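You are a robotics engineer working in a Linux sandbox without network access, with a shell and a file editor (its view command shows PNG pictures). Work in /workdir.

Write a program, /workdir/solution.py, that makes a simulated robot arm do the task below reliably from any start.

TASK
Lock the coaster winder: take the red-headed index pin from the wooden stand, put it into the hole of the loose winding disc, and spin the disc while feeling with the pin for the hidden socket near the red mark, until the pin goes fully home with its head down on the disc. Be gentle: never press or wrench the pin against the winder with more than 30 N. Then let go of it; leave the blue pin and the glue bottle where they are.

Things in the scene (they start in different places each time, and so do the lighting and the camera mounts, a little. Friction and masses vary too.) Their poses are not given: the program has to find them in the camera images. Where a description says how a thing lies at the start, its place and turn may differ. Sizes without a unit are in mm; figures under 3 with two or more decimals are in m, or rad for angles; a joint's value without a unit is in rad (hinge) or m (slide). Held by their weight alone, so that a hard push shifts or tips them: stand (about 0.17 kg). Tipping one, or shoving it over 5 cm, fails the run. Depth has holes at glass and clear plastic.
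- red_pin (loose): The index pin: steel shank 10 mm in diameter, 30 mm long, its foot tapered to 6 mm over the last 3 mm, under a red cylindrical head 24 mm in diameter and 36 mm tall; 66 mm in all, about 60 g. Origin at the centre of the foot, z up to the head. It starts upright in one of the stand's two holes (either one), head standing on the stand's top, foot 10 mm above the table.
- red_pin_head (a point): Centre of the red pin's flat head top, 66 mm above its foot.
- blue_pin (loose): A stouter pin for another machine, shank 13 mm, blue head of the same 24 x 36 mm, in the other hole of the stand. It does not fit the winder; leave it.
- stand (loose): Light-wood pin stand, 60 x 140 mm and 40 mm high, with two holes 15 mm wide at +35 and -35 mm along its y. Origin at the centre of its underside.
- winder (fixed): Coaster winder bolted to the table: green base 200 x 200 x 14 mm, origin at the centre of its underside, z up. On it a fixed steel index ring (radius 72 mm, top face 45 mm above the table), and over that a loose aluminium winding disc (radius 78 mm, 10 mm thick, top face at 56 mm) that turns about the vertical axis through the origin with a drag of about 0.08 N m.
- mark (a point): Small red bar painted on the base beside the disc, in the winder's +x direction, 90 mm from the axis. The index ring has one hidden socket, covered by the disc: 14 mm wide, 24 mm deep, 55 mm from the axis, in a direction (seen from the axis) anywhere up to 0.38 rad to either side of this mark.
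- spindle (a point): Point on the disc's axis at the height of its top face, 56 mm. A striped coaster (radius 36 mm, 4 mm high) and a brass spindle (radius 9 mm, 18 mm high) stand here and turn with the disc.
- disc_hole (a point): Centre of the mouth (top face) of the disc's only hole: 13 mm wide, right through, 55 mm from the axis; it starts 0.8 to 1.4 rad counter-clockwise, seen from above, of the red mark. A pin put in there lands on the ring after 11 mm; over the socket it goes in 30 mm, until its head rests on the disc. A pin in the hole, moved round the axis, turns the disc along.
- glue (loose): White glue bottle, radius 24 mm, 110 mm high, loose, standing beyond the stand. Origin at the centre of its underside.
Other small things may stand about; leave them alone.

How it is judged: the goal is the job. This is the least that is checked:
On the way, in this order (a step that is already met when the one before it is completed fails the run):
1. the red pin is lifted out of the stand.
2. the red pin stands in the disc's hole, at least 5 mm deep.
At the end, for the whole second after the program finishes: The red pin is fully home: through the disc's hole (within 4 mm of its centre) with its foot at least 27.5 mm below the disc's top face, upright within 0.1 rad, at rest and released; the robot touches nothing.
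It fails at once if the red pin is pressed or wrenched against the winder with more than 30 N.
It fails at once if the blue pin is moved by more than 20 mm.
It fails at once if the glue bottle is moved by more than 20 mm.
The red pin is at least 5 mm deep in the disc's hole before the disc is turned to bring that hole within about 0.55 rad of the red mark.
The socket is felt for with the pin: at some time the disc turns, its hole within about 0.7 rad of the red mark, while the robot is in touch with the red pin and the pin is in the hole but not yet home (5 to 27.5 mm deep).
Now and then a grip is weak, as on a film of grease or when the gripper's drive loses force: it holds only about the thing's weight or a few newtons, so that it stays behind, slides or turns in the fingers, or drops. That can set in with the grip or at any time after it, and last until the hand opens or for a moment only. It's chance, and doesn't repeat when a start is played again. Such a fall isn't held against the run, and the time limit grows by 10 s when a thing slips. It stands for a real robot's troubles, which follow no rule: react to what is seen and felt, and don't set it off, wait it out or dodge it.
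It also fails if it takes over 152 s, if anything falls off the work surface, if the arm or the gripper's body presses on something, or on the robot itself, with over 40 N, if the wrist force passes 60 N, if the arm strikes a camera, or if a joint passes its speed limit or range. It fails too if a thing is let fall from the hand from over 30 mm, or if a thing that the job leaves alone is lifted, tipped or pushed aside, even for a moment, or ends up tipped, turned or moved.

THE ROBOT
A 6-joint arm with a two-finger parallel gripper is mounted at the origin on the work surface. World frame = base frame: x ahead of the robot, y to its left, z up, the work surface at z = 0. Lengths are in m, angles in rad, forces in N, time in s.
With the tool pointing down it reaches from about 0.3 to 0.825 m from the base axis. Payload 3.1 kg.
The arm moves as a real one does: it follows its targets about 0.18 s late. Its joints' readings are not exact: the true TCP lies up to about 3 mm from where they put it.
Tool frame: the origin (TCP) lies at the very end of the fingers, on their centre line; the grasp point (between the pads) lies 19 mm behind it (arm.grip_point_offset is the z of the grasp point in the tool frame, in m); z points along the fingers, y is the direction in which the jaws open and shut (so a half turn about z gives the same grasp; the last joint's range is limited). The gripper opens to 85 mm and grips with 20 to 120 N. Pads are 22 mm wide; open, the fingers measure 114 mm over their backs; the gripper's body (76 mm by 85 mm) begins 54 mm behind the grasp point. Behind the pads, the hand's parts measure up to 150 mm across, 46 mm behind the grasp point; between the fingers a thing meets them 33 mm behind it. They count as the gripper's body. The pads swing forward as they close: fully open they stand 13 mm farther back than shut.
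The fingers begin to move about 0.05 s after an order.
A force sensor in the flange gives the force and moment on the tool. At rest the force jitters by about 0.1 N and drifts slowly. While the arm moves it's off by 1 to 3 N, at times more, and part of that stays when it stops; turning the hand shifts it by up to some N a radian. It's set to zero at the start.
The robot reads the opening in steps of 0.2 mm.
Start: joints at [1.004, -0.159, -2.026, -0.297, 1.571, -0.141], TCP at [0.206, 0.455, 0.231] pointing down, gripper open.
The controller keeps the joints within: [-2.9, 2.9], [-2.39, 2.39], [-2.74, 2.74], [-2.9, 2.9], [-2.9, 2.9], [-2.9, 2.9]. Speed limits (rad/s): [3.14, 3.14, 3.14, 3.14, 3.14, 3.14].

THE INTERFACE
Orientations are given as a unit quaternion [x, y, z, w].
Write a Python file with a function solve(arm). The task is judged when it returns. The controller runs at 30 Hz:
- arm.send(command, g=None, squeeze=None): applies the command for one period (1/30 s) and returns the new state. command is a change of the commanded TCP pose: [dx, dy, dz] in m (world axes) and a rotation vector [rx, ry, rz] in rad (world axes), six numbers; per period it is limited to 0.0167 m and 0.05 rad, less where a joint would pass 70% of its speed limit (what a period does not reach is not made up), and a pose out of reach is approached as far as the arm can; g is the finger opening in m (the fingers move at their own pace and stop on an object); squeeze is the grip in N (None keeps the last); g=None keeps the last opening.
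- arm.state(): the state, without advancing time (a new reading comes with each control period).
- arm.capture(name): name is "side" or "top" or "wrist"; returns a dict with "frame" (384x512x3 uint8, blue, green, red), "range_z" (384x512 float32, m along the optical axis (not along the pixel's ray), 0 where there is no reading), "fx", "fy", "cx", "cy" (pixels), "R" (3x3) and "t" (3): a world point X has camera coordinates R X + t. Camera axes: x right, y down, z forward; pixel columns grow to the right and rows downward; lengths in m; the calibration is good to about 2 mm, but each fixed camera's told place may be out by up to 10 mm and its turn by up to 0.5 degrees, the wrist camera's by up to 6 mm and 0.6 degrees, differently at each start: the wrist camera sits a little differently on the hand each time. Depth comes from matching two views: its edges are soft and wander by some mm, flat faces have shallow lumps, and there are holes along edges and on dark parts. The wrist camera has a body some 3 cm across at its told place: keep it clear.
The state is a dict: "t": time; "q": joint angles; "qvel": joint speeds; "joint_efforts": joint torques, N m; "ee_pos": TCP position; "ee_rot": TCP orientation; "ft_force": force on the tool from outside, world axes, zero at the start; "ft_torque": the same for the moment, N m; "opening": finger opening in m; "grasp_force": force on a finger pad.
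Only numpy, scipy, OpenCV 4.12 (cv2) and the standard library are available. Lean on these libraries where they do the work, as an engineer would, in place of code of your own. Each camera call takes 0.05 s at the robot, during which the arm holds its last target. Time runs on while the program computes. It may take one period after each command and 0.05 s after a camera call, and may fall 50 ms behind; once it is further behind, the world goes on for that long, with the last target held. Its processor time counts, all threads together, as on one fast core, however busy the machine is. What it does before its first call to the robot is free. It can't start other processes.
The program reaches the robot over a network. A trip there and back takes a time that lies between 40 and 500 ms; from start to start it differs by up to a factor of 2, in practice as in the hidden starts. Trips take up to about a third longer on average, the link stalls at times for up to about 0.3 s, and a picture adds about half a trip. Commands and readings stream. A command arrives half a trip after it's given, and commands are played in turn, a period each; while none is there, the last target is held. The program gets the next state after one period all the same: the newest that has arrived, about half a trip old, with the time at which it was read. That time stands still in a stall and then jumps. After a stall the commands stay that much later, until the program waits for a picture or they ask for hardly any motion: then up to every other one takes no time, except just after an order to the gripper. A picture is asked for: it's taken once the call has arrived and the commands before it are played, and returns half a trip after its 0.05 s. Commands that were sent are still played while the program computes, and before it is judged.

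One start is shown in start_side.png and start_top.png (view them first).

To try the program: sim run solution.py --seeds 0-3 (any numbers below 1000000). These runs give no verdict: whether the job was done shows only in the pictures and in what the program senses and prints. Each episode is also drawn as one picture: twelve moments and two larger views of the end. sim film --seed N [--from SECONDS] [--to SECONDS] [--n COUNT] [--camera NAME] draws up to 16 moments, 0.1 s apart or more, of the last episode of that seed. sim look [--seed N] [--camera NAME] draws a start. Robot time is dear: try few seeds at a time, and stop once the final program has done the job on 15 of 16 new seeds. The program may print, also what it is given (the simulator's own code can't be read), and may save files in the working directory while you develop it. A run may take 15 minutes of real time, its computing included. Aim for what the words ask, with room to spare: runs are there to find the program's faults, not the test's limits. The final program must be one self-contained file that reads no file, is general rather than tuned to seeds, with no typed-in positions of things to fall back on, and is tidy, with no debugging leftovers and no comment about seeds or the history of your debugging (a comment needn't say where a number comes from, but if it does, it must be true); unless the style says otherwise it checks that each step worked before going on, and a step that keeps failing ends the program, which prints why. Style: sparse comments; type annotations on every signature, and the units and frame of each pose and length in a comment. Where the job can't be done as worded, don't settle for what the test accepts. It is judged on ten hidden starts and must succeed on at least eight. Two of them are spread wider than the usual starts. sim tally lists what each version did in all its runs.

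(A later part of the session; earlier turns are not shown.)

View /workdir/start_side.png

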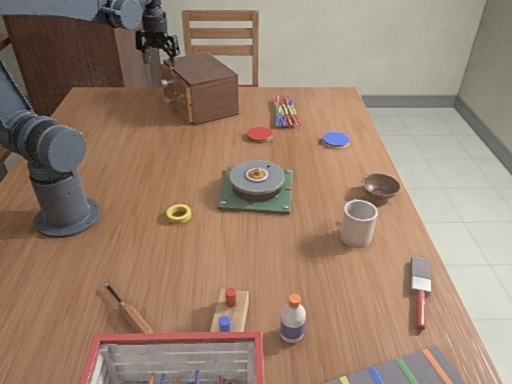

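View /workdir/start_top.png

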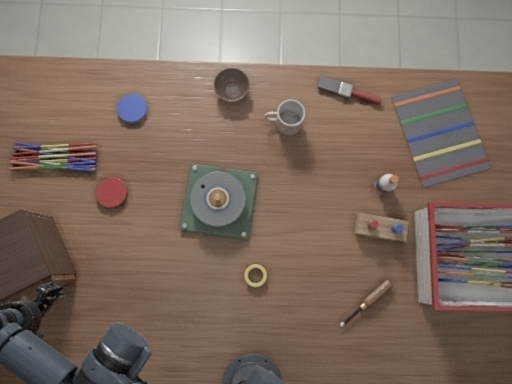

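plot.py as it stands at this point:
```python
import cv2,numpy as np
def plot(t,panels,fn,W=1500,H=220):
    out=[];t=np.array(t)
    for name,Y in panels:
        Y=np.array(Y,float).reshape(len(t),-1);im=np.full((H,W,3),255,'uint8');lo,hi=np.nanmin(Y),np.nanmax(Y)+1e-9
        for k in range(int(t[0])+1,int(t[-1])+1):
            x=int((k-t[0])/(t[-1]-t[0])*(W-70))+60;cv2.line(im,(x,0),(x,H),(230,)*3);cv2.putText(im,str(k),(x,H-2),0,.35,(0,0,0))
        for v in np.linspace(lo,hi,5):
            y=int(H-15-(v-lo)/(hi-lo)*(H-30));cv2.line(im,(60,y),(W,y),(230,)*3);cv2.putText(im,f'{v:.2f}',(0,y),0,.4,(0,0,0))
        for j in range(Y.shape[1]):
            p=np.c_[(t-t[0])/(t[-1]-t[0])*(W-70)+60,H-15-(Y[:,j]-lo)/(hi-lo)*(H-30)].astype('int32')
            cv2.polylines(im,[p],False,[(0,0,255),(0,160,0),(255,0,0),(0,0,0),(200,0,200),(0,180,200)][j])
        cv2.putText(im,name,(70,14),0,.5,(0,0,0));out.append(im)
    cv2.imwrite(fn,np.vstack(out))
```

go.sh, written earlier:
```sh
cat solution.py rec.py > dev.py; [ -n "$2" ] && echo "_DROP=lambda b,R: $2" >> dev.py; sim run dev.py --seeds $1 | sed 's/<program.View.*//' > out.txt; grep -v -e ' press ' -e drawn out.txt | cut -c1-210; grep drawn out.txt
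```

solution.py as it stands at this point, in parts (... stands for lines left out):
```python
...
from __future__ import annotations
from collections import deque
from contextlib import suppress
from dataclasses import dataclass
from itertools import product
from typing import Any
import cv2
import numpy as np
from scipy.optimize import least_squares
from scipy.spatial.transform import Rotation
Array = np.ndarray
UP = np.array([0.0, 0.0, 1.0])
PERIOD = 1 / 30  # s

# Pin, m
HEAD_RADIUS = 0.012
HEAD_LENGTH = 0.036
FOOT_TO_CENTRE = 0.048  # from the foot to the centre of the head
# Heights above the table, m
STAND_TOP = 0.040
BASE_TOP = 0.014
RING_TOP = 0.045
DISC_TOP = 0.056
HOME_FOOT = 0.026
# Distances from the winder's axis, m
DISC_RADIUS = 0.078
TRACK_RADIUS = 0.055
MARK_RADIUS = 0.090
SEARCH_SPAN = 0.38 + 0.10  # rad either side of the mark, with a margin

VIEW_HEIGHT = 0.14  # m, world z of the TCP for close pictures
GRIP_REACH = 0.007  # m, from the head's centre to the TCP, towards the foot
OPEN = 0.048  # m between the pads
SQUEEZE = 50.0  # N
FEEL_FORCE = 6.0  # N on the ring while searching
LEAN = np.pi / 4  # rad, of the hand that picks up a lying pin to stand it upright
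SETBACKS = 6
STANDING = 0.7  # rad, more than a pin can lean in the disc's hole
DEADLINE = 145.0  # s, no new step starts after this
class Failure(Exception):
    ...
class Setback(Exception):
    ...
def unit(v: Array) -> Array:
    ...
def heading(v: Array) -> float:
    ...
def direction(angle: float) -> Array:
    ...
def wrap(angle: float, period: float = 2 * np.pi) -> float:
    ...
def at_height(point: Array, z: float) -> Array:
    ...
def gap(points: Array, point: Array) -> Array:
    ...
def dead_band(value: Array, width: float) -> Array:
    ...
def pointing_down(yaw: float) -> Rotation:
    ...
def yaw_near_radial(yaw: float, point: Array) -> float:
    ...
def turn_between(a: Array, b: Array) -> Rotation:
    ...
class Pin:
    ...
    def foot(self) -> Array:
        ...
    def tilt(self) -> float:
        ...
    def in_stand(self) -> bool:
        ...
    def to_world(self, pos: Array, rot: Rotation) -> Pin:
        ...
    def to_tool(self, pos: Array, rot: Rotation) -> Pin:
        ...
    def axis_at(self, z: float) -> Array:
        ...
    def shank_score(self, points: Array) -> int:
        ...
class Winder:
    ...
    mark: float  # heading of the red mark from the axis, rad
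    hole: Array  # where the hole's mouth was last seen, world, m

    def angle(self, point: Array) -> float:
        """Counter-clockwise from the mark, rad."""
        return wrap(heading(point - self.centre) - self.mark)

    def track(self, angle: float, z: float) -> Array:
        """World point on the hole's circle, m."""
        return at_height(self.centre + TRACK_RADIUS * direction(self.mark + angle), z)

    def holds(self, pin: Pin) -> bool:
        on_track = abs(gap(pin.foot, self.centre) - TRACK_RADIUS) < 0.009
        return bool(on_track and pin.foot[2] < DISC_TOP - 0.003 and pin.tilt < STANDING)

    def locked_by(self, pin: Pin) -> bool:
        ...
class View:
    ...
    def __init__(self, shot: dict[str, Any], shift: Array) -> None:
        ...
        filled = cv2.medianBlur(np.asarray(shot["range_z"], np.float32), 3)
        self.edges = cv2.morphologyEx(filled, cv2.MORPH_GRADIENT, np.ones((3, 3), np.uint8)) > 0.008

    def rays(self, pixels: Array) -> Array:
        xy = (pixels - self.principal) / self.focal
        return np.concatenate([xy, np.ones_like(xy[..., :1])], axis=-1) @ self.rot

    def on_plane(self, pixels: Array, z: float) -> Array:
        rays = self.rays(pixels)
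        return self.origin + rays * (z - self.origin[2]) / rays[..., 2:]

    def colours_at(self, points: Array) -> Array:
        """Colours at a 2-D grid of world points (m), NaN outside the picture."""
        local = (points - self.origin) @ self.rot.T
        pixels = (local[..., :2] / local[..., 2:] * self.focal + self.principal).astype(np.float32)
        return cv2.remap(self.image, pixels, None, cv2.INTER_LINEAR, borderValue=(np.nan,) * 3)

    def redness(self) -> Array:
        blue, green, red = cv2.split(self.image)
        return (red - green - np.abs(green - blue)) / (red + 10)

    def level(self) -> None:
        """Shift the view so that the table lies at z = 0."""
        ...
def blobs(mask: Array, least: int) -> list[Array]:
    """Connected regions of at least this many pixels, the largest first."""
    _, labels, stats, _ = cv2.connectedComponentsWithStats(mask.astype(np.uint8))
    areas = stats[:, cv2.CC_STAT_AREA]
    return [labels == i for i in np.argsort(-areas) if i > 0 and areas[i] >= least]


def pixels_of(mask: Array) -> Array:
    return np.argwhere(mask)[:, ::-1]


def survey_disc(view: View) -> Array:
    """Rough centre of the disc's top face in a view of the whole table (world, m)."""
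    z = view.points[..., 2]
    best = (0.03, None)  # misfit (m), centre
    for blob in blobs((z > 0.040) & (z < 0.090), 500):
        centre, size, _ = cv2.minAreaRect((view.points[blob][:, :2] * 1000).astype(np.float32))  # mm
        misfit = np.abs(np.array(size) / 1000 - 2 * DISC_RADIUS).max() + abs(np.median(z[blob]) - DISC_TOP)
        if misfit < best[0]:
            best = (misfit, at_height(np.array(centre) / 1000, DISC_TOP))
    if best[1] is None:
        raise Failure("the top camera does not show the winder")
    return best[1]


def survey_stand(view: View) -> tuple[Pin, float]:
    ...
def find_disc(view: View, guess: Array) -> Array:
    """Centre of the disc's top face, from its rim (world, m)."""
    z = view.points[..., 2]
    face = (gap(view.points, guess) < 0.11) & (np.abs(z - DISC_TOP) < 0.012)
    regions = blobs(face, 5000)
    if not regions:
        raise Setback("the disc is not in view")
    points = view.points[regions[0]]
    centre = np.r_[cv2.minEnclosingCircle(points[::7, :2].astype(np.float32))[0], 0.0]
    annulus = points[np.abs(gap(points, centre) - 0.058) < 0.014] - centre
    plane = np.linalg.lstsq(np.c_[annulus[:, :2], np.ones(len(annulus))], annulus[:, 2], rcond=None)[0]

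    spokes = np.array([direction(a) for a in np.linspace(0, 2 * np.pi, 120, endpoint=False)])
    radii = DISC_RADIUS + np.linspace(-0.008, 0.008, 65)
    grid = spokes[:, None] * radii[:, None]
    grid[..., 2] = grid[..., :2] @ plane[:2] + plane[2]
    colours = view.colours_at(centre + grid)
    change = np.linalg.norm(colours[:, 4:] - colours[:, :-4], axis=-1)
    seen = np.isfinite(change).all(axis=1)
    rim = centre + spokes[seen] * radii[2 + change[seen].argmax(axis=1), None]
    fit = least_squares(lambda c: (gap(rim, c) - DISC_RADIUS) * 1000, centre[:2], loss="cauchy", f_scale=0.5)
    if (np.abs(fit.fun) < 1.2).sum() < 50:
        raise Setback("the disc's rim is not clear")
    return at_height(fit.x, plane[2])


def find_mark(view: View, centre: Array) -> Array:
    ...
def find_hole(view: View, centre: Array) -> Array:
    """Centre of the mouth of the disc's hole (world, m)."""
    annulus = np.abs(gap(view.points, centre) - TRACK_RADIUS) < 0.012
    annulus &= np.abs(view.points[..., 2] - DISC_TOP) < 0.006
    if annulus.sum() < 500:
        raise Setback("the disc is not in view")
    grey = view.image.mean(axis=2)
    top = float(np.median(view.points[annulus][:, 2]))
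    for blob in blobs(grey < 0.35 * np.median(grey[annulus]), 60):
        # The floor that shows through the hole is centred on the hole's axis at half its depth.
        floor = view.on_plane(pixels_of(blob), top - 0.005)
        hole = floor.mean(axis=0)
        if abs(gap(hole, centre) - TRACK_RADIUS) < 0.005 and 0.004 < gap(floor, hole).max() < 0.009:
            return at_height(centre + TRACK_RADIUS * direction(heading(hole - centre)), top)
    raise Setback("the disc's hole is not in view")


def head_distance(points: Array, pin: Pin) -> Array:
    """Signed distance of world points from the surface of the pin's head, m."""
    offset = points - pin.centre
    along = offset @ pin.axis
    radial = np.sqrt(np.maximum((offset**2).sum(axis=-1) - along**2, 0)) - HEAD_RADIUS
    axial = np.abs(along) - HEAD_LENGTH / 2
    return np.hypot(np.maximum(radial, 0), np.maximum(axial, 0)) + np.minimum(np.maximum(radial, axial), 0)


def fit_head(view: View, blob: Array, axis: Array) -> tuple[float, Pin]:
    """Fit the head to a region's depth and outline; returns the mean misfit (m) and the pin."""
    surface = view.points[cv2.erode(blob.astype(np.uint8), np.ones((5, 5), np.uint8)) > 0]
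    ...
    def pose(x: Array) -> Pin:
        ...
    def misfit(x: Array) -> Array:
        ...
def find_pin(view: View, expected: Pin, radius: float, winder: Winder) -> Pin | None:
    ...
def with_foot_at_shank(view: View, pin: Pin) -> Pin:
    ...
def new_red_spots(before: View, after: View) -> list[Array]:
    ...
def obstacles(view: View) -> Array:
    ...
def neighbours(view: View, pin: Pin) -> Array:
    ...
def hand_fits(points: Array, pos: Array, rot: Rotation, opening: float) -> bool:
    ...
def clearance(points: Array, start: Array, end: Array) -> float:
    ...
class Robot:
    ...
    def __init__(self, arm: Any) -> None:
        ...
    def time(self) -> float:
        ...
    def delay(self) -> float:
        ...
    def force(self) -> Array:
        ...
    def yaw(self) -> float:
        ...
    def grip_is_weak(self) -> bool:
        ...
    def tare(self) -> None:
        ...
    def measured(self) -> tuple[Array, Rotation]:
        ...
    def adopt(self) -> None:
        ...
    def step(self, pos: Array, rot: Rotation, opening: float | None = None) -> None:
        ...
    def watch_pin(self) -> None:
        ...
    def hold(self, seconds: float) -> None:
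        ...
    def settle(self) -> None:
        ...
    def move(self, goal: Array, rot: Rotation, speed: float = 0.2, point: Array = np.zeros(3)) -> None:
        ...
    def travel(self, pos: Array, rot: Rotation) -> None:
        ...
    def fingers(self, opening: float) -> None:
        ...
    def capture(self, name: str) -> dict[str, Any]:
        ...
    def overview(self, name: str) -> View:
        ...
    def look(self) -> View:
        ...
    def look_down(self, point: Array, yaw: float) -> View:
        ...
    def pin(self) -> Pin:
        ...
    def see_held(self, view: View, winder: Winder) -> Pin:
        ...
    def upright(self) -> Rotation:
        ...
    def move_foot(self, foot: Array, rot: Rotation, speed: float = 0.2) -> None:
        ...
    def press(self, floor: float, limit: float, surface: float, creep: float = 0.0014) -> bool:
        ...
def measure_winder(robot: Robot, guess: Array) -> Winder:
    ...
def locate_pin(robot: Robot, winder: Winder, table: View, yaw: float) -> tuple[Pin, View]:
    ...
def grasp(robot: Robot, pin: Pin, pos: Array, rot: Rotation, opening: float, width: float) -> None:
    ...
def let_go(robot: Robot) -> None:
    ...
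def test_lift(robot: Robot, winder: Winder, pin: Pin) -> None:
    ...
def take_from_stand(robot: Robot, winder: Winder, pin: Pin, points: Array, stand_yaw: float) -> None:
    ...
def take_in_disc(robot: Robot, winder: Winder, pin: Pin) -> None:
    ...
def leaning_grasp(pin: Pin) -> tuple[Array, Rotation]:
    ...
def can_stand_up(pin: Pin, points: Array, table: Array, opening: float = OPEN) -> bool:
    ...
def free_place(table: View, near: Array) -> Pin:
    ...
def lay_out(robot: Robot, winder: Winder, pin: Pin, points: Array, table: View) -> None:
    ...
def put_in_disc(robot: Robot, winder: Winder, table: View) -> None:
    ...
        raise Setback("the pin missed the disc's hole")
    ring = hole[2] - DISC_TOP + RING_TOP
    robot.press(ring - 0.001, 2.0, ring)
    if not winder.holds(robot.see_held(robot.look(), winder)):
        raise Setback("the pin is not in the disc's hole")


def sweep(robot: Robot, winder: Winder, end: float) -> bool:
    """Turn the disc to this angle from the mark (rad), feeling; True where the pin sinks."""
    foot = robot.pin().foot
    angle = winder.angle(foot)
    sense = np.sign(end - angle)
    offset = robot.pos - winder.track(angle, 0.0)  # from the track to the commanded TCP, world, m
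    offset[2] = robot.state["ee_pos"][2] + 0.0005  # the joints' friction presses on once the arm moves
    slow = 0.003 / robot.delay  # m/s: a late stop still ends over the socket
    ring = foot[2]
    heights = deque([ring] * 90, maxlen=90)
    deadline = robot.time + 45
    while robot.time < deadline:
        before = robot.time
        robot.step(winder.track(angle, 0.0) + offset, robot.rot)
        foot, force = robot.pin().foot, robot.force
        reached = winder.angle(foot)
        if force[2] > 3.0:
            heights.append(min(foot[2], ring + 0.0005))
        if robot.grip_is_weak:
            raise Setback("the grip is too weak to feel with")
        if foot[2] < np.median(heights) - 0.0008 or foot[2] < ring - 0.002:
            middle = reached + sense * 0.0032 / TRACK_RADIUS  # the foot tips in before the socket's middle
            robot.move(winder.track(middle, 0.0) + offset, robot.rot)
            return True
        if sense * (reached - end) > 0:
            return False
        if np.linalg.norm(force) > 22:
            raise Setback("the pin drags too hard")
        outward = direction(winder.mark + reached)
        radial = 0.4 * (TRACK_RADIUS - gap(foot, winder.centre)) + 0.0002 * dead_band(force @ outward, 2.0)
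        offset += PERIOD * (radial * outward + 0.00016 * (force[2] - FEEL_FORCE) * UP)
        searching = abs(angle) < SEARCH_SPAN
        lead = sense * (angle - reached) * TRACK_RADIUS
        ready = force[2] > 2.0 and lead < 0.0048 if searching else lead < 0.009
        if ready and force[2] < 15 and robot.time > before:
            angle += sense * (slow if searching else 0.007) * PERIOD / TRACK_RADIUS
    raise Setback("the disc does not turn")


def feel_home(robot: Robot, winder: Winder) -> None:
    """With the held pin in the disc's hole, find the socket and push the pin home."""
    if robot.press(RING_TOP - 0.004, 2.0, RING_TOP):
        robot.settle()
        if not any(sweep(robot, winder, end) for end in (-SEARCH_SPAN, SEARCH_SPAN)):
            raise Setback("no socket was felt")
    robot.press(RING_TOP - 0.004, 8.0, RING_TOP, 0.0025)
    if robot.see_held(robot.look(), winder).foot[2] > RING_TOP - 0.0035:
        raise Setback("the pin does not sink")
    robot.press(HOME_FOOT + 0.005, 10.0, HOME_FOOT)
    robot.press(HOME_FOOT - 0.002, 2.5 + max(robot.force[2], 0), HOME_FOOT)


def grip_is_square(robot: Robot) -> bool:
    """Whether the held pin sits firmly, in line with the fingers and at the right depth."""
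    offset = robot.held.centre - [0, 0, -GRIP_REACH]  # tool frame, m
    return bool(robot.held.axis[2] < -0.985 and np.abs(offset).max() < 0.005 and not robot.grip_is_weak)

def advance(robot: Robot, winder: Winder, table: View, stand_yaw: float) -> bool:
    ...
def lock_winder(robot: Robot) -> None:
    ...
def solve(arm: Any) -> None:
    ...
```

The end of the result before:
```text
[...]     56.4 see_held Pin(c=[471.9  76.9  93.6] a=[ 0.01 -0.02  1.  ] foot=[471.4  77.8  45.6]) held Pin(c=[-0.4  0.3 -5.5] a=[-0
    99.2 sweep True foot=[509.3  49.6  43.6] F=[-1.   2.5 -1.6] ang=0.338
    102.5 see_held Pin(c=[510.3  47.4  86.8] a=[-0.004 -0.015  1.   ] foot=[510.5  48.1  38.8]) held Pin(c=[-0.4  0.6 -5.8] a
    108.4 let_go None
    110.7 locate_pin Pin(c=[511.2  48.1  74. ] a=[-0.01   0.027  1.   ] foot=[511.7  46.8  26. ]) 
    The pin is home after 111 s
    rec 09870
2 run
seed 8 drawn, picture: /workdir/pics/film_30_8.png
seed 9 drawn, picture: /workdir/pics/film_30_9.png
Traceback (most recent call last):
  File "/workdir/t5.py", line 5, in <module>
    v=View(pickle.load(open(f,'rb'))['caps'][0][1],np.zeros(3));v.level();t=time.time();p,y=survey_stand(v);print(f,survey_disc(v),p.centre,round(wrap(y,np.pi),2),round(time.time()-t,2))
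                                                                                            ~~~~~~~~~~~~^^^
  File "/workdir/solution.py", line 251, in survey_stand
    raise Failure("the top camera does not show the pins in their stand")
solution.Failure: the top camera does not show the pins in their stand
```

```bash
cd /workdir; cat > t6.py <<'E'
import pickle,glob,time,numpy as np
from solution import *
from plot import plot
np.set_printoptions(precision=3,suppress=True,linewidth=200)
for f in glob.glob('d/r*.pkl'):
    v=View(pickle.load(open(f,'rb'))['caps'][0][1],np.zeros(3));v.level();z=v.points[...,2]
    out=[(int(b.sum()),np.median(v.points[b],0),np.median(v.image[b],0)) for b in blobs((z>.06)&(z<.09)&(np.abs(v.points[...,0]-.47)<.12)&(np.abs(v.points[...,1]+.25)<.18),12)]
    try:survey_stand(v);ok='ok'
    except Failure:ok='FAIL'
    print(f,ok,*[' '.join(map(str,o)) for o in out],sep=' | ')
R=pickle.load(open('d/r09870.pkl','rb'));ims=[]
for i in(2,4,6):
    v=View(R['caps'][i][1],np.zeros(3));c=find_disc(v,np.array([.463,.023,.056]));g=v.image.mean(2);ann=(np.abs(gap(v.points,c)-.055)<.012)&(np.abs(v.points[...,2]-.056)<.006);m=g<.35*np.median(g[ann])
    for b in blobs(m,60):
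        fl=v.on_plane(pixels_of(b),c[2]-.005);h=fl.mean(0);print(i,b.sum(),gap(h,c),gap(fl,h).max())
    f=R['caps'][i][1]['frame'].copy();ims.append(np.vstack([f,np.dstack([m*255]*3).astype('uint8')]))
cv2.imwrite('a.png',np.hstack(ims))
ims=[]
for n,w,t0,t1 in(('37471',Winder(np.array([.5101,.2492,.056]),.173,None),38,60),('09870',Winder(np.array([.4627,.0231,.056]),.179,None),58,100)):
    L=[l for l in pickle.load(open(f'd/r{n}.pkl','rb'))['log'] if t0<l[2]['t']<t1];t=[l[2]['t'] for l in L]
    ft=np.array([l[2]['ee_pos']+Rotation.from_quat(l[2]['ee_rot']).apply(l[3]) for l in L]);cm=np.array([l[0] for l in L]);ee=np.array([l[2]['ee_pos'] for l in L])
    F=np.array([l[2]['ft_force']-l[1] for l in L])
    plot(t,[('arc cmd,tcp,foot',[[w.angle(a)*55,w.angle(b)*55,w.angle(c)*55] for a,b,c in zip(cm,ee,ft)]),('r',np.c_[gap(cm,w.centre),gap(ee,w.centre),gap(ft,w.centre)]*1e3),('z',np.c_[cm[:,2],ee[:,2]]*1e3),('F',F)],'b.png',H=170);ims.append(cv2.imread('b.png'))
cv2.imwrite('b.png',np.vstack(ims))
E
python3 t6.py
```

View /workdir/a.png

View /workdir/b.png

```text
d/r09645.pkl | ok | 58 [ 0.514 -0.092  0.073] [132.5 100.   94. ] | 57 [ 0.532 -0.158  0.071] [ 82.  89. 155.]
d/r29799.pkl | ok | 124 [ 0.567 -0.232  0.074] [109.  116.  128.5] | 63 [ 0.43  -0.234  0.072] [ 74.  81. 139.] | 57 [ 0.452 -0.298  0.072] [121.  91.  85.]
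d/r06855.pkl | ok | 131 [ 0.518 -0.253  0.076] [120. 124. 134.] | 66 [ 0.387 -0.276  0.072] [129.5  94.   86. ] | 58 [ 0.39  -0.208  0.073] [ 83.   88.5 157.5]
d/r02567.pkl | ok | 131 [ 0.557 -0.171  0.075] [113. 117. 123.] | 57 [ 0.443 -0.188  0.073] [131.  99.  89.] | 56 [ 0.468 -0.252  0.073] [ 86.  93. 155.]
d/r03337.pkl | FAIL
d/r10905.pkl | ok | 121 [ 0.491 -0.196  0.076] [102. 112. 123.] | 61 [ 0.372 -0.209  0.074] [133. 100.  91.] | 54 [ 0.375 -0.28   0.073] [ 72.5  80.  139. ]
d/r15672.pkl | FAIL
d/r01227.pkl | ok | 72 [ 0.526 -0.383  0.072] [ 72.   79.  142.5] | 68 [ 0.525 -0.312  0.072] [115.5  90.   83. ]
d/r37471.pkl | ok | 61 [ 0.495 -0.178  0.072] [121.  92.  89.] | 54 [ 0.495 -0.244  0.072] [ 80.   87.5 152. ]
d/r09870.pkl | ok | 115 [ 0.572 -0.296  0.077] [102. 108. 117.] | 70 [ 0.451 -0.25   0.073] [ 71.5  78.5 136. ] | 58 [ 0.448 -0.318  0.073] [117.   89.5  83.5]
d/r21502.pkl | FAIL
d/r25435.pkl | ok | 81 [ 0.484 -0.344  0.075] [ 75.  83. 141.] | 64 [ 0.501 -0.277  0.075] [114.  84.  85.]
2 2645 0.14986019174425244 0.04767115392067788
2 1826 0.12632640293425773 0.04536163336069408
2 1071 0.1753680163705903 0.04539577338174663
2 246 0.14671922268046259 0.01381327685555157
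2 169 0.1581837479922796 0.01432340184810974
2 65 0.08841746530990735 0.007064046067976611
4 2612 0.1490733695356996 0.04794280800937908
4 1827 0.12699329705781998 0.04551636951746933
4 1114 0.1783766379543864 0.06690798426944902
4 251 0.14730620129295993 0.013938150425958327
4 160 0.15790325038337055 0.014592759686367097
4 77 0.12233768866158065 0.008548189050496573
4 66 0.08866503253772283 0.007235994197911392
4 60 0.10912710756602165 0.019214299414527413
6 2606 0.13912768674627057 0.05514291898772353
6 2337 0.14615031873420922 0.050371701802623056
6 381 0.20823885962167119 0.03298728776479478
6 250 0.18147093441903311 0.014730073176870542
6 242 0.1472056687560692 0.014084626795973323
6 170 0.15846780277685535 0.014473286664445782
6 79 0.1218202940924562 0.007902385744254408
6 76 0.05516525608936712 0.006468742972103402
6 71 0.08826695503440896 0.0066331962202382105
```

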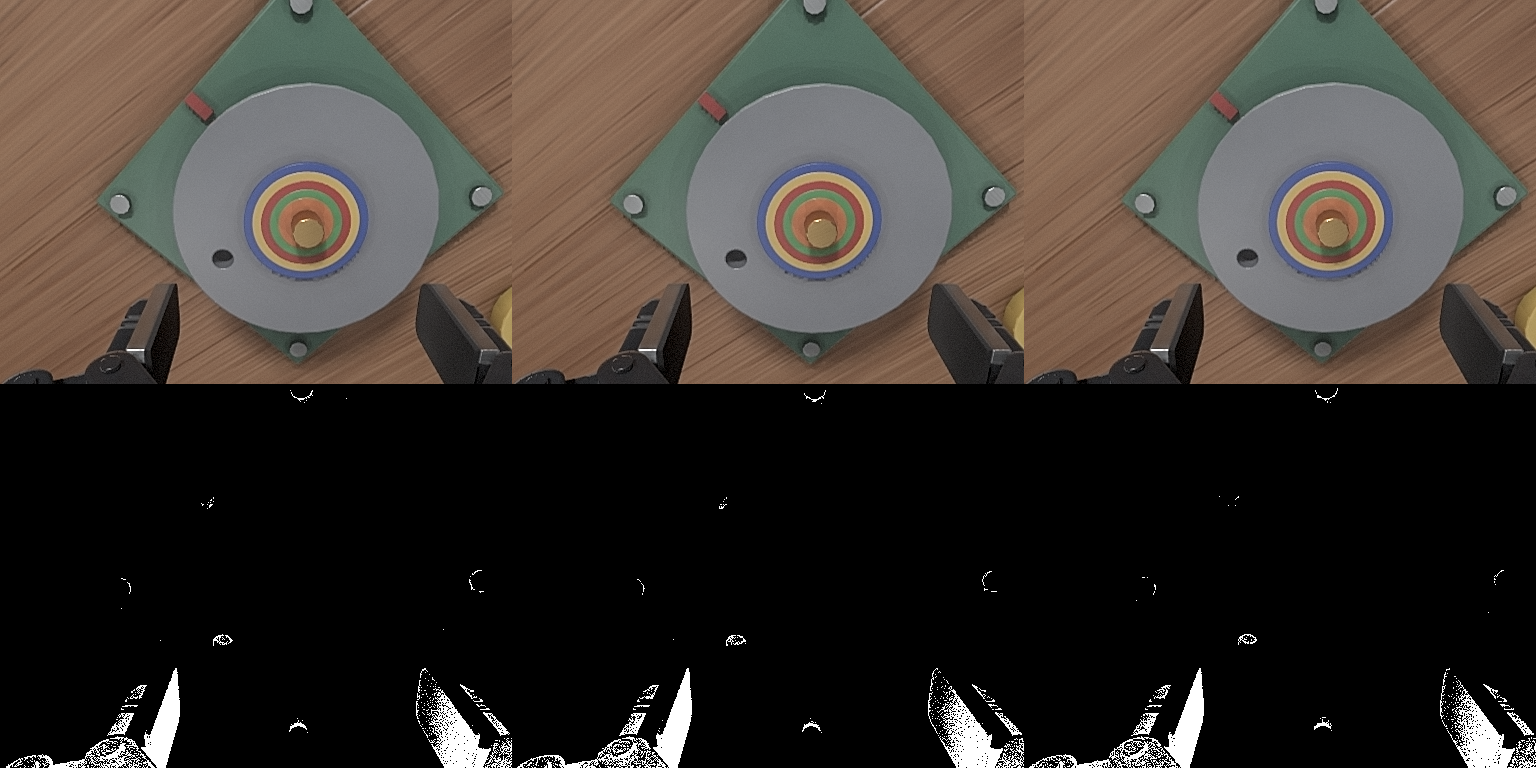

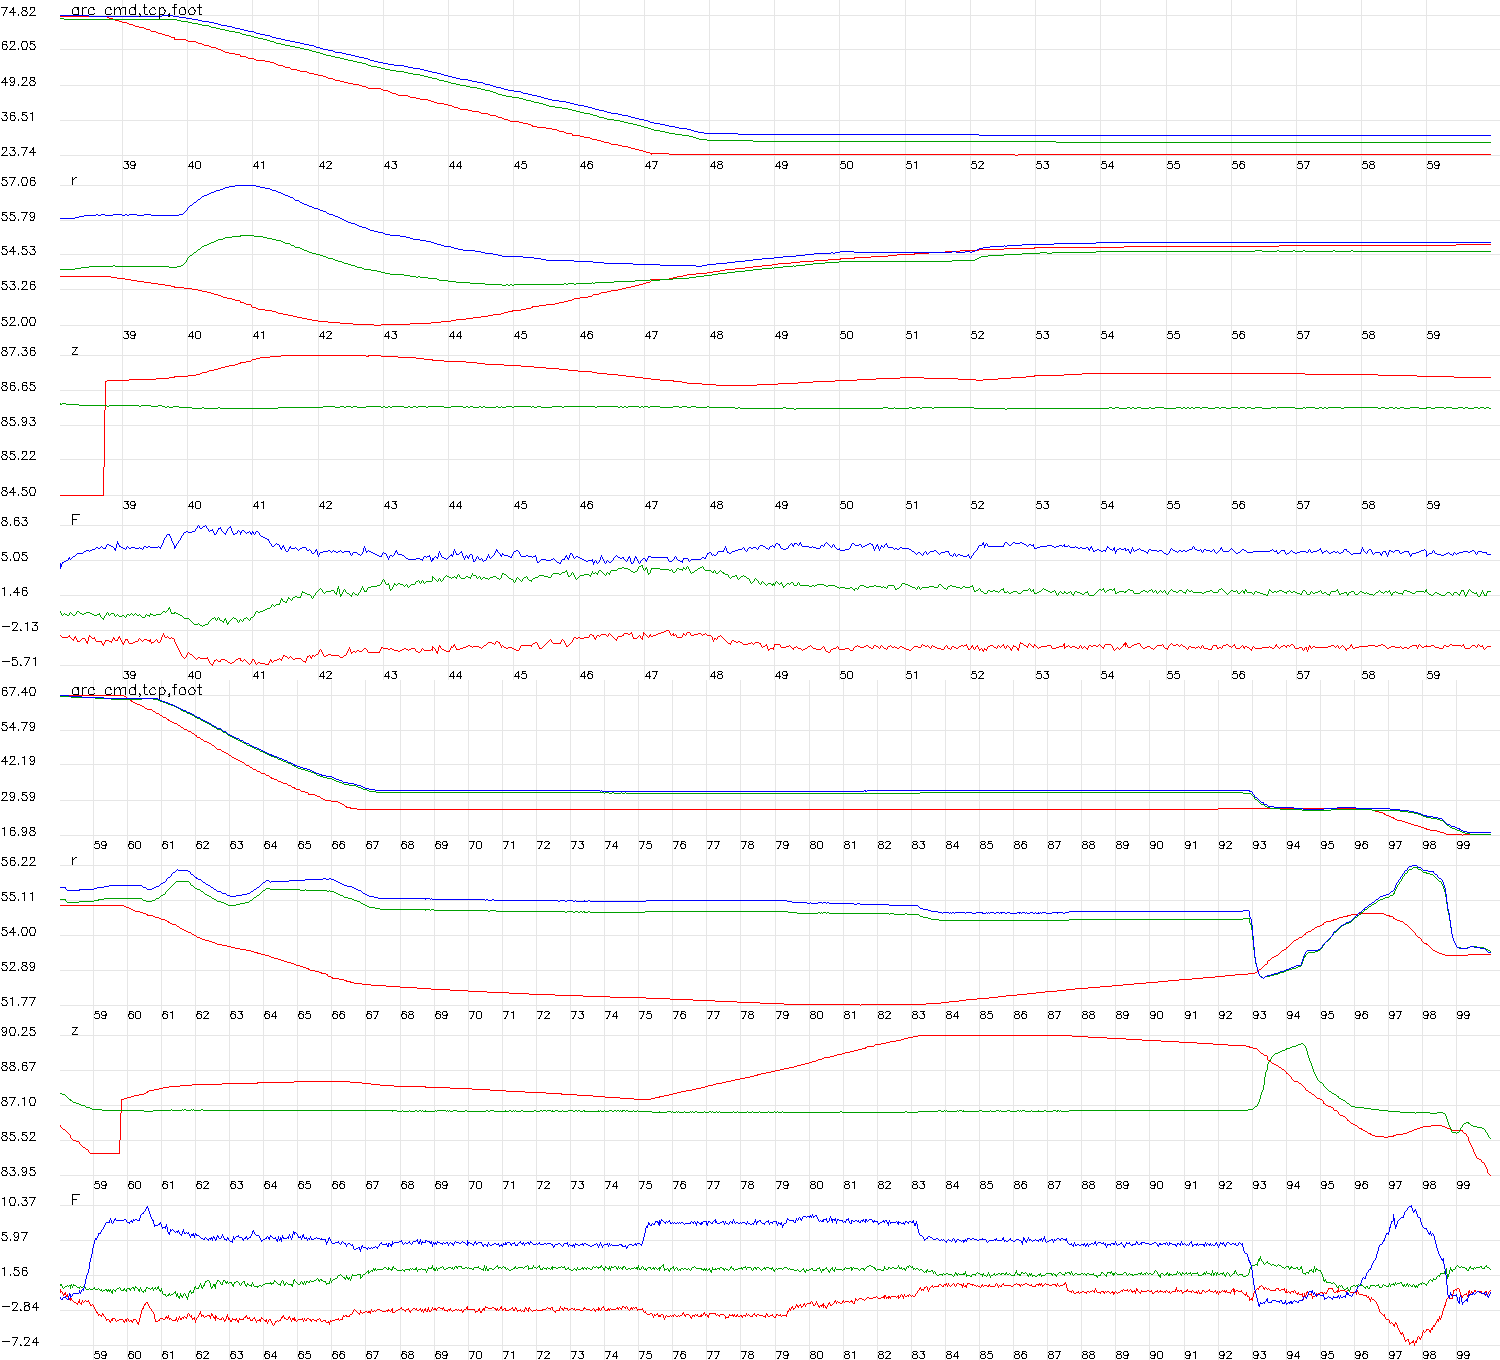

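```bash
cd /workdir; python3 - <<'E'
s=open('solution.py').read()
def rep(a,b):
    global s
    assert s.count(a)==1,a
    s=s.replace(a,b)
def cut(a,b,new):
    global s
    i=s.index(a);j=s.index(b,i);s=s[:i]+new+s[j:]
rep("TRACK_RADIUS = 0.055\n","TRACK_RADIUS = 0.055\n")
rep("# Heights above","HOLE_RADIUS = 0.0065  # m, of the disc's hole\n# Heights above")
cut("    def on_plane(","    def redness(",'''    def sample(self, layer: Array, points: Array) -> Array:
        """Values of a per-pixel layer at a 2-D grid of world points (m), NaN outside the picture."""
        local = (points - self.origin) @ self.rot.T
        pixels = (local[..., :2] / local[..., 2:] * self.focal + self.principal).astype(np.float32)
        return cv2.remap(layer.astype(np.float32), pixels, None, cv2.INTER_LINEAR, borderValue=(np.nan,) * 3)

''')
rep("view.colours_at(centre + grid)","view.sample(view.image, centre + grid)")
cut("def pixels_of(","def survey_disc","")
cut("    grey = view.image.mean(axis=2)","def head_distance",'''    top = float(np.median(view.points[annulus][:, 2]))
    cell = 0.0004  # m
    ticks = np.arange(-180, 181) * cell
    grid = at_height(centre, top) + np.dstack([*np.meshgrid(ticks, ticks), np.zeros((361, 361))])
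    grey = np.nan_to_num(view.sample(view.image.mean(axis=2), grid))
    face = cv2.medianBlur(grey.astype(np.uint8), 71) + 1.0
    below = top - view.sample(view.points[..., 2], grid)
    unlike = np.clip(np.abs(grey / face - 1) / 0.2, 0, 1)
    sunken = np.where(np.isnan(below), unlike, np.clip((below - 0.0005) / 0.002, 0, 1))

    # Match a filled circle inside a plain ring.
    radius = np.hypot(*np.meshgrid(ticks[157:-157], ticks[157:-157]))
    inside, ring = radius < HOLE_RADIUS, (radius > HOLE_RADIUS) & (radius < 0.009)
    score = cv2.filter2D((unlike + sunken) / 2, -1, inside / inside.sum() - ring / ring.sum())
    score[np.abs(gap(grid, centre) - TRACK_RADIUS) > 0.004] = 0
    if score.max() < 0.4:
        raise Setback("the disc's hole is not in view")
    hole = grid[score > score.max() - 0.03].mean(axis=0)
    return at_height(centre + TRACK_RADIUS * direction(heading(hole - centre)), top)


''')
cut("def sweep(","def feel_home(",'''def sweep(robot: Robot, winder: Winder, end: float) -> bool:
    """Turn the disc to this angle from the mark (rad), feeling; True where the pin sinks."""
    foot = robot.pin().foot
    ring = foot[2]  # world z, m
    heights = deque([ring] * 90, maxlen=90)
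    supported = winder.angle(foot)  # the last angle at which the ring bore the pin
    sense = np.sign(end - supported)
    slow = 0.003 / robot.delay  # m/s: a late stop still ends over the socket
    reach = robot.rot.apply(robot.held.foot)  # from the TCP to the foot, world axes, m

    # The commanded foot: angle (rad), radius and world z (m). It starts just above the
    # ring, since the joints' friction presses the pin on once the arm moves.
    angle = winder.angle(robot.pos + reach)
    radius = gap(robot.pos + reach, winder.centre)
    z = ring + 0.0005
    deadline = robot.time + 40
    while robot.time < deadline:
        before = robot.time
        robot.step(winder.track(angle, z, radius) - reach, robot.rot)
        foot, force = robot.pin().foot, robot.force
        reached = winder.angle(foot)
        if robot.grip_is_weak:
            raise Setback("the grip is too weak to feel with")
        if np.linalg.norm(force) > 22:
            raise Setback("the pin drags too hard")
        sunk = np.median(heights) - foot[2]
        if force[2] > 3.0:
            heights.append(min(foot[2], ring + 0.0005))
            if sunk < 0.0003:
                supported = reached
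        middle = supported + sense * SOCKET_PLAY / TRACK_RADIUS
        if sunk > 0.0008 or foot[2] < ring - 0.002:
            robot.move_foot(winder.track(middle, min(z, ring)), robot.rot)
            return True
        if sense * (reached - end) > 0:
            return False

        outward = force @ direction(winder.mark + reached)
        radius += PERIOD * (0.4 * (TRACK_RADIUS - gap(foot, winder.centre)) + 0.0002 * dead_band(outward, 2.0))
        z += PERIOD * 0.00016 * (force[2] - FEEL_FORCE)
        searching = min(abs(angle), abs(reached)) < SEARCH_SPAN
        if searching and force[2] < 2.0:  # unloaded: feel again where the support was lost
            speed = -0.01 if sense * (angle - middle) > 0 else 0.0
        elif force[2] > 15 or robot.time == before:
            speed = 0.0
        else:
            speed = slow if searching else 0.007
        angle += sense * speed * PERIOD / TRACK_RADIUS
    raise Setback("the disc does not turn")


''')
rep("SEARCH_SPAN = ","SOCKET_PLAY = 0.004  # m, from where the foot starts to sink to the socket's middle\nSEARCH_SPAN = ")
rep('''    def track(self, angle: float, z: float) -> Array:
        """World point on the hole's circle, m."""
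        return at_height(self.centre + TRACK_RADIUS *''','''    def track(self, angle: float, z: float, radius: float = TRACK_RADIUS) -> Array:
        """World point (m) on the hole's circle, at this angle from the mark."""
        return at_height(self.centre + radius *''')
open('solution.py','w').write(s)
E
cat > t7.py <<'E'
import pickle,glob,time,numpy as np
src=open('solution.py').read().replace("    return at_height(centre + TRACK_RADIUS * direction(heading(hole - centre)), top)","    return hole,score.max()")
import types,sys;m=types.ModuleType('m');sys.modules['m']=m;exec(src,m.__dict__);globals().update({k:v for k,v in m.__dict__.items() if k[0]!='_'})
np.set_printoptions(precision=1,suppress=True,linewidth=200)
for f in glob.glob('d/r*.pkl'):
    C=pickle.load(open(f,'rb'))['caps'];C=C[1:] if C[0][0]!='top' else C
    sh=C[-1][3];v=View(C[0][1],np.zeros(3));v.level();d=survey_disc(v);o=[];V=lambda c:View(c[1],Rotation.from_quat(c[2]['ee_rot']).apply(sh))
    cen=find_disc(V(C[2]),d)
    for c in C[1:12]:
        if c[0]=='wrist' and gap(c[2]['ee_pos'],cen)<.07 and c[2]['ee_pos'][2]>.13 and len(o)<3:
            t=time.time()
            try:h,sc=find_hole(V(c),cen);o.append(f'r={gap(h,cen)*1e3:.1f} s={heading(h-cen)*55:.1f} ({sc:.2f})')
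            except Setback as e:o.append('none')
    print(f,*o,round(time.time()-t,2),sep=' | ')
E
python3 t7.py
```

```text
d/r09645.pkl | r=54.9 s=39.2 (0.73) | r=54.9 s=38.3 (0.80) | r=55.2 s=38.6 (0.79) | 0.03
d/r29799.pkl | r=54.6 s=36.0 (0.74) | r=54.5 s=35.6 (0.78) | 0.03
d/r06855.pkl | r=54.9 s=34.0 (0.72) | r=55.0 s=33.0 (0.78) | r=55.5 s=33.1 (0.75) | 0.03
d/r02567.pkl | r=55.0 s=28.8 (0.74) | r=54.9 s=27.7 (0.77) | r=55.3 s=28.3 (0.79) | 0.03
d/r03337.pkl | r=55.1 s=56.1 (0.73) | r=54.7 s=54.8 (0.80) | r=55.0 s=55.0 (0.81) | 0.03
d/r10905.pkl | r=54.5 s=17.7 (0.78) | r=55.1 s=16.9 (0.77) | 0.03
d/r15672.pkl | r=55.5 s=63.1 (0.75) | r=54.9 s=62.2 (0.80) | r=55.6 s=62.1 (0.77) | 0.03
d/r01227.pkl | r=54.8 s=35.9 (0.75) | r=54.9 s=35.0 (0.81) | r=55.2 s=35.2 (0.80) | 0.03
d/r37471.pkl | r=55.1 s=82.4 (0.77) | r=54.3 s=82.3 (0.72) | none | 0.03
d/r09870.pkl | r=55.2 s=76.5 (0.80) | r=54.1 s=76.7 (0.80) | r=55.1 s=76.4 (0.81) | 0.03
d/r21502.pkl | r=54.9 s=35.7 (0.77) | r=54.7 s=35.0 (0.80) | r=55.3 s=35.5 (0.79) | 0.03
d/r25435.pkl | r=55.2 s=64.0 (0.78) | r=54.3 s=63.5 (0.75) | r=54.3 s=63.5 (0.75) | 0.03
```

```bash
cd /workdir; bash go.sh 12-17 >/dev/null; grep -E "seed.*(ran|stop)|peaks|Setback|sweep|home|Stopp|rec |Error|line " out.txt | cut -c1-150; grep -B2 "home after" out.txt | grep locate | cut -c1-120
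```

```text
seed 12: ran (63.28 s, 0.57 s of it while the program computed)
  peaks (forces smoothed over 0.04 s; joint_speed as a share of its limit): {'wrist_N': 10.1, 'joint_speed': 0.36}
    50.9 sweep True foot=[469.3 183.2  43.7] F=[0.1 0.2 0.1] ang=-0.209
    The pin is home after 62 s
    rec 10544
seed 13: ran (79.36 s, 0.72 s of it while the program computed)
  peaks (forces smoothed over 0.04 s; joint_speed as a share of its limit): {'wrist_N': 8.34, 'joint_speed': 0.35}
    Setback at 19 s: the grip is too weak to lift the pin
    Setback at 27 s: the grip is too weak to lift the pin
    Setback at 35 s: the grip is too weak to lift the pin
    65.4 sweep True foot=[679.2 136.9  44.3] F=[-0.8  1.7 -0.2] ang=0.337
    The pin is home after 78 s
    rec 07786
seed 14: ran (69.1 s, 0.49 s of it while the program computed)
  peaks (forces smoothed over 0.04 s; joint_speed as a share of its limit): {'wrist_N': 11.14, 'joint_speed': 0.36}
    55.5 sweep True foot=[577.2 197.9  41.4] F=[ 0.2  0.  -0.2] ang=0.047
    The pin is home after 67 s
    rec 19981
seed 15: ran (68.79 s, 0.7 s of it while the program computed)
  peaks (forces smoothed over 0.04 s; joint_speed as a share of its limit): {'wrist_N': 16.58, 'joint_speed': 0.35}
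    55.1 sweep True foot=[511.7  79.7  46.1] F=[ 1.   0.5 -0.8] ang=-0.229
    The pin is home after 67 s
    rec 04086
seed 16: ran (77.66 s, 0.69 s of it while the program computed)
  peaks (forces smoothed over 0.04 s; joint_speed as a share of its limit): {'wrist_N': 10.62, 'joint_speed': 0.36}
    Setback at 18 s: the grip is too weak to lift the pin
    63.0 sweep True foot=[481.1 145.8  46. ] F=[-1.9  3.3 -1.2] ang=-0.340
    The pin is home after 76 s
    rec 12732
seed 17: ran (72.99 s, 0.47 s of it while the program computed)
  peaks (forces smoothed over 0.04 s; joint_speed as a share of its limit): {'wrist_N': 11.96, 'joint_speed': 0.36}
    Setback at 19 s: the grip is too weak to lift the pin
    58.2 sweep True foot=[621.   28.3  45.3] F=[-0.5  2.2 -0.6] ang=-0.052
    The pin is home after 71 s
    rec 09776
    61.6 locate_pin Pin(c=[470.1 182.8  73.9] a=[0.033 0.015 0.999] foot=[468.5 182.1  25.9]) 
    77.7 locate_pin Pin(c=[679.4 138.3  74.1] a=[0.016 0.013 1.   ] foot=[678.7 137.7  26.1]) 
    67.5 locate_pin Pin(c=[580.5 199.9  74. ] a=[0.032 0.018 0.999] foot=[579. 199.  26.]) 
    67.0 locate_pin Pin(c=[511.4  78.3  74. ] a=[0.048 0.009 0.999] foot=[509.   77.9  26.1]) 
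    75.8 locate_pin Pin(c=[480.3 146.5  74.1] a=[0.038 0.007 0.999] foot=[478.5 146.2  26.1]) 
    71.3 locate_pin Pin(c=[622.5  28.   73.9] a=[0.018 0.017 1.   ] foot=[621.6  27.2  25.9])
```

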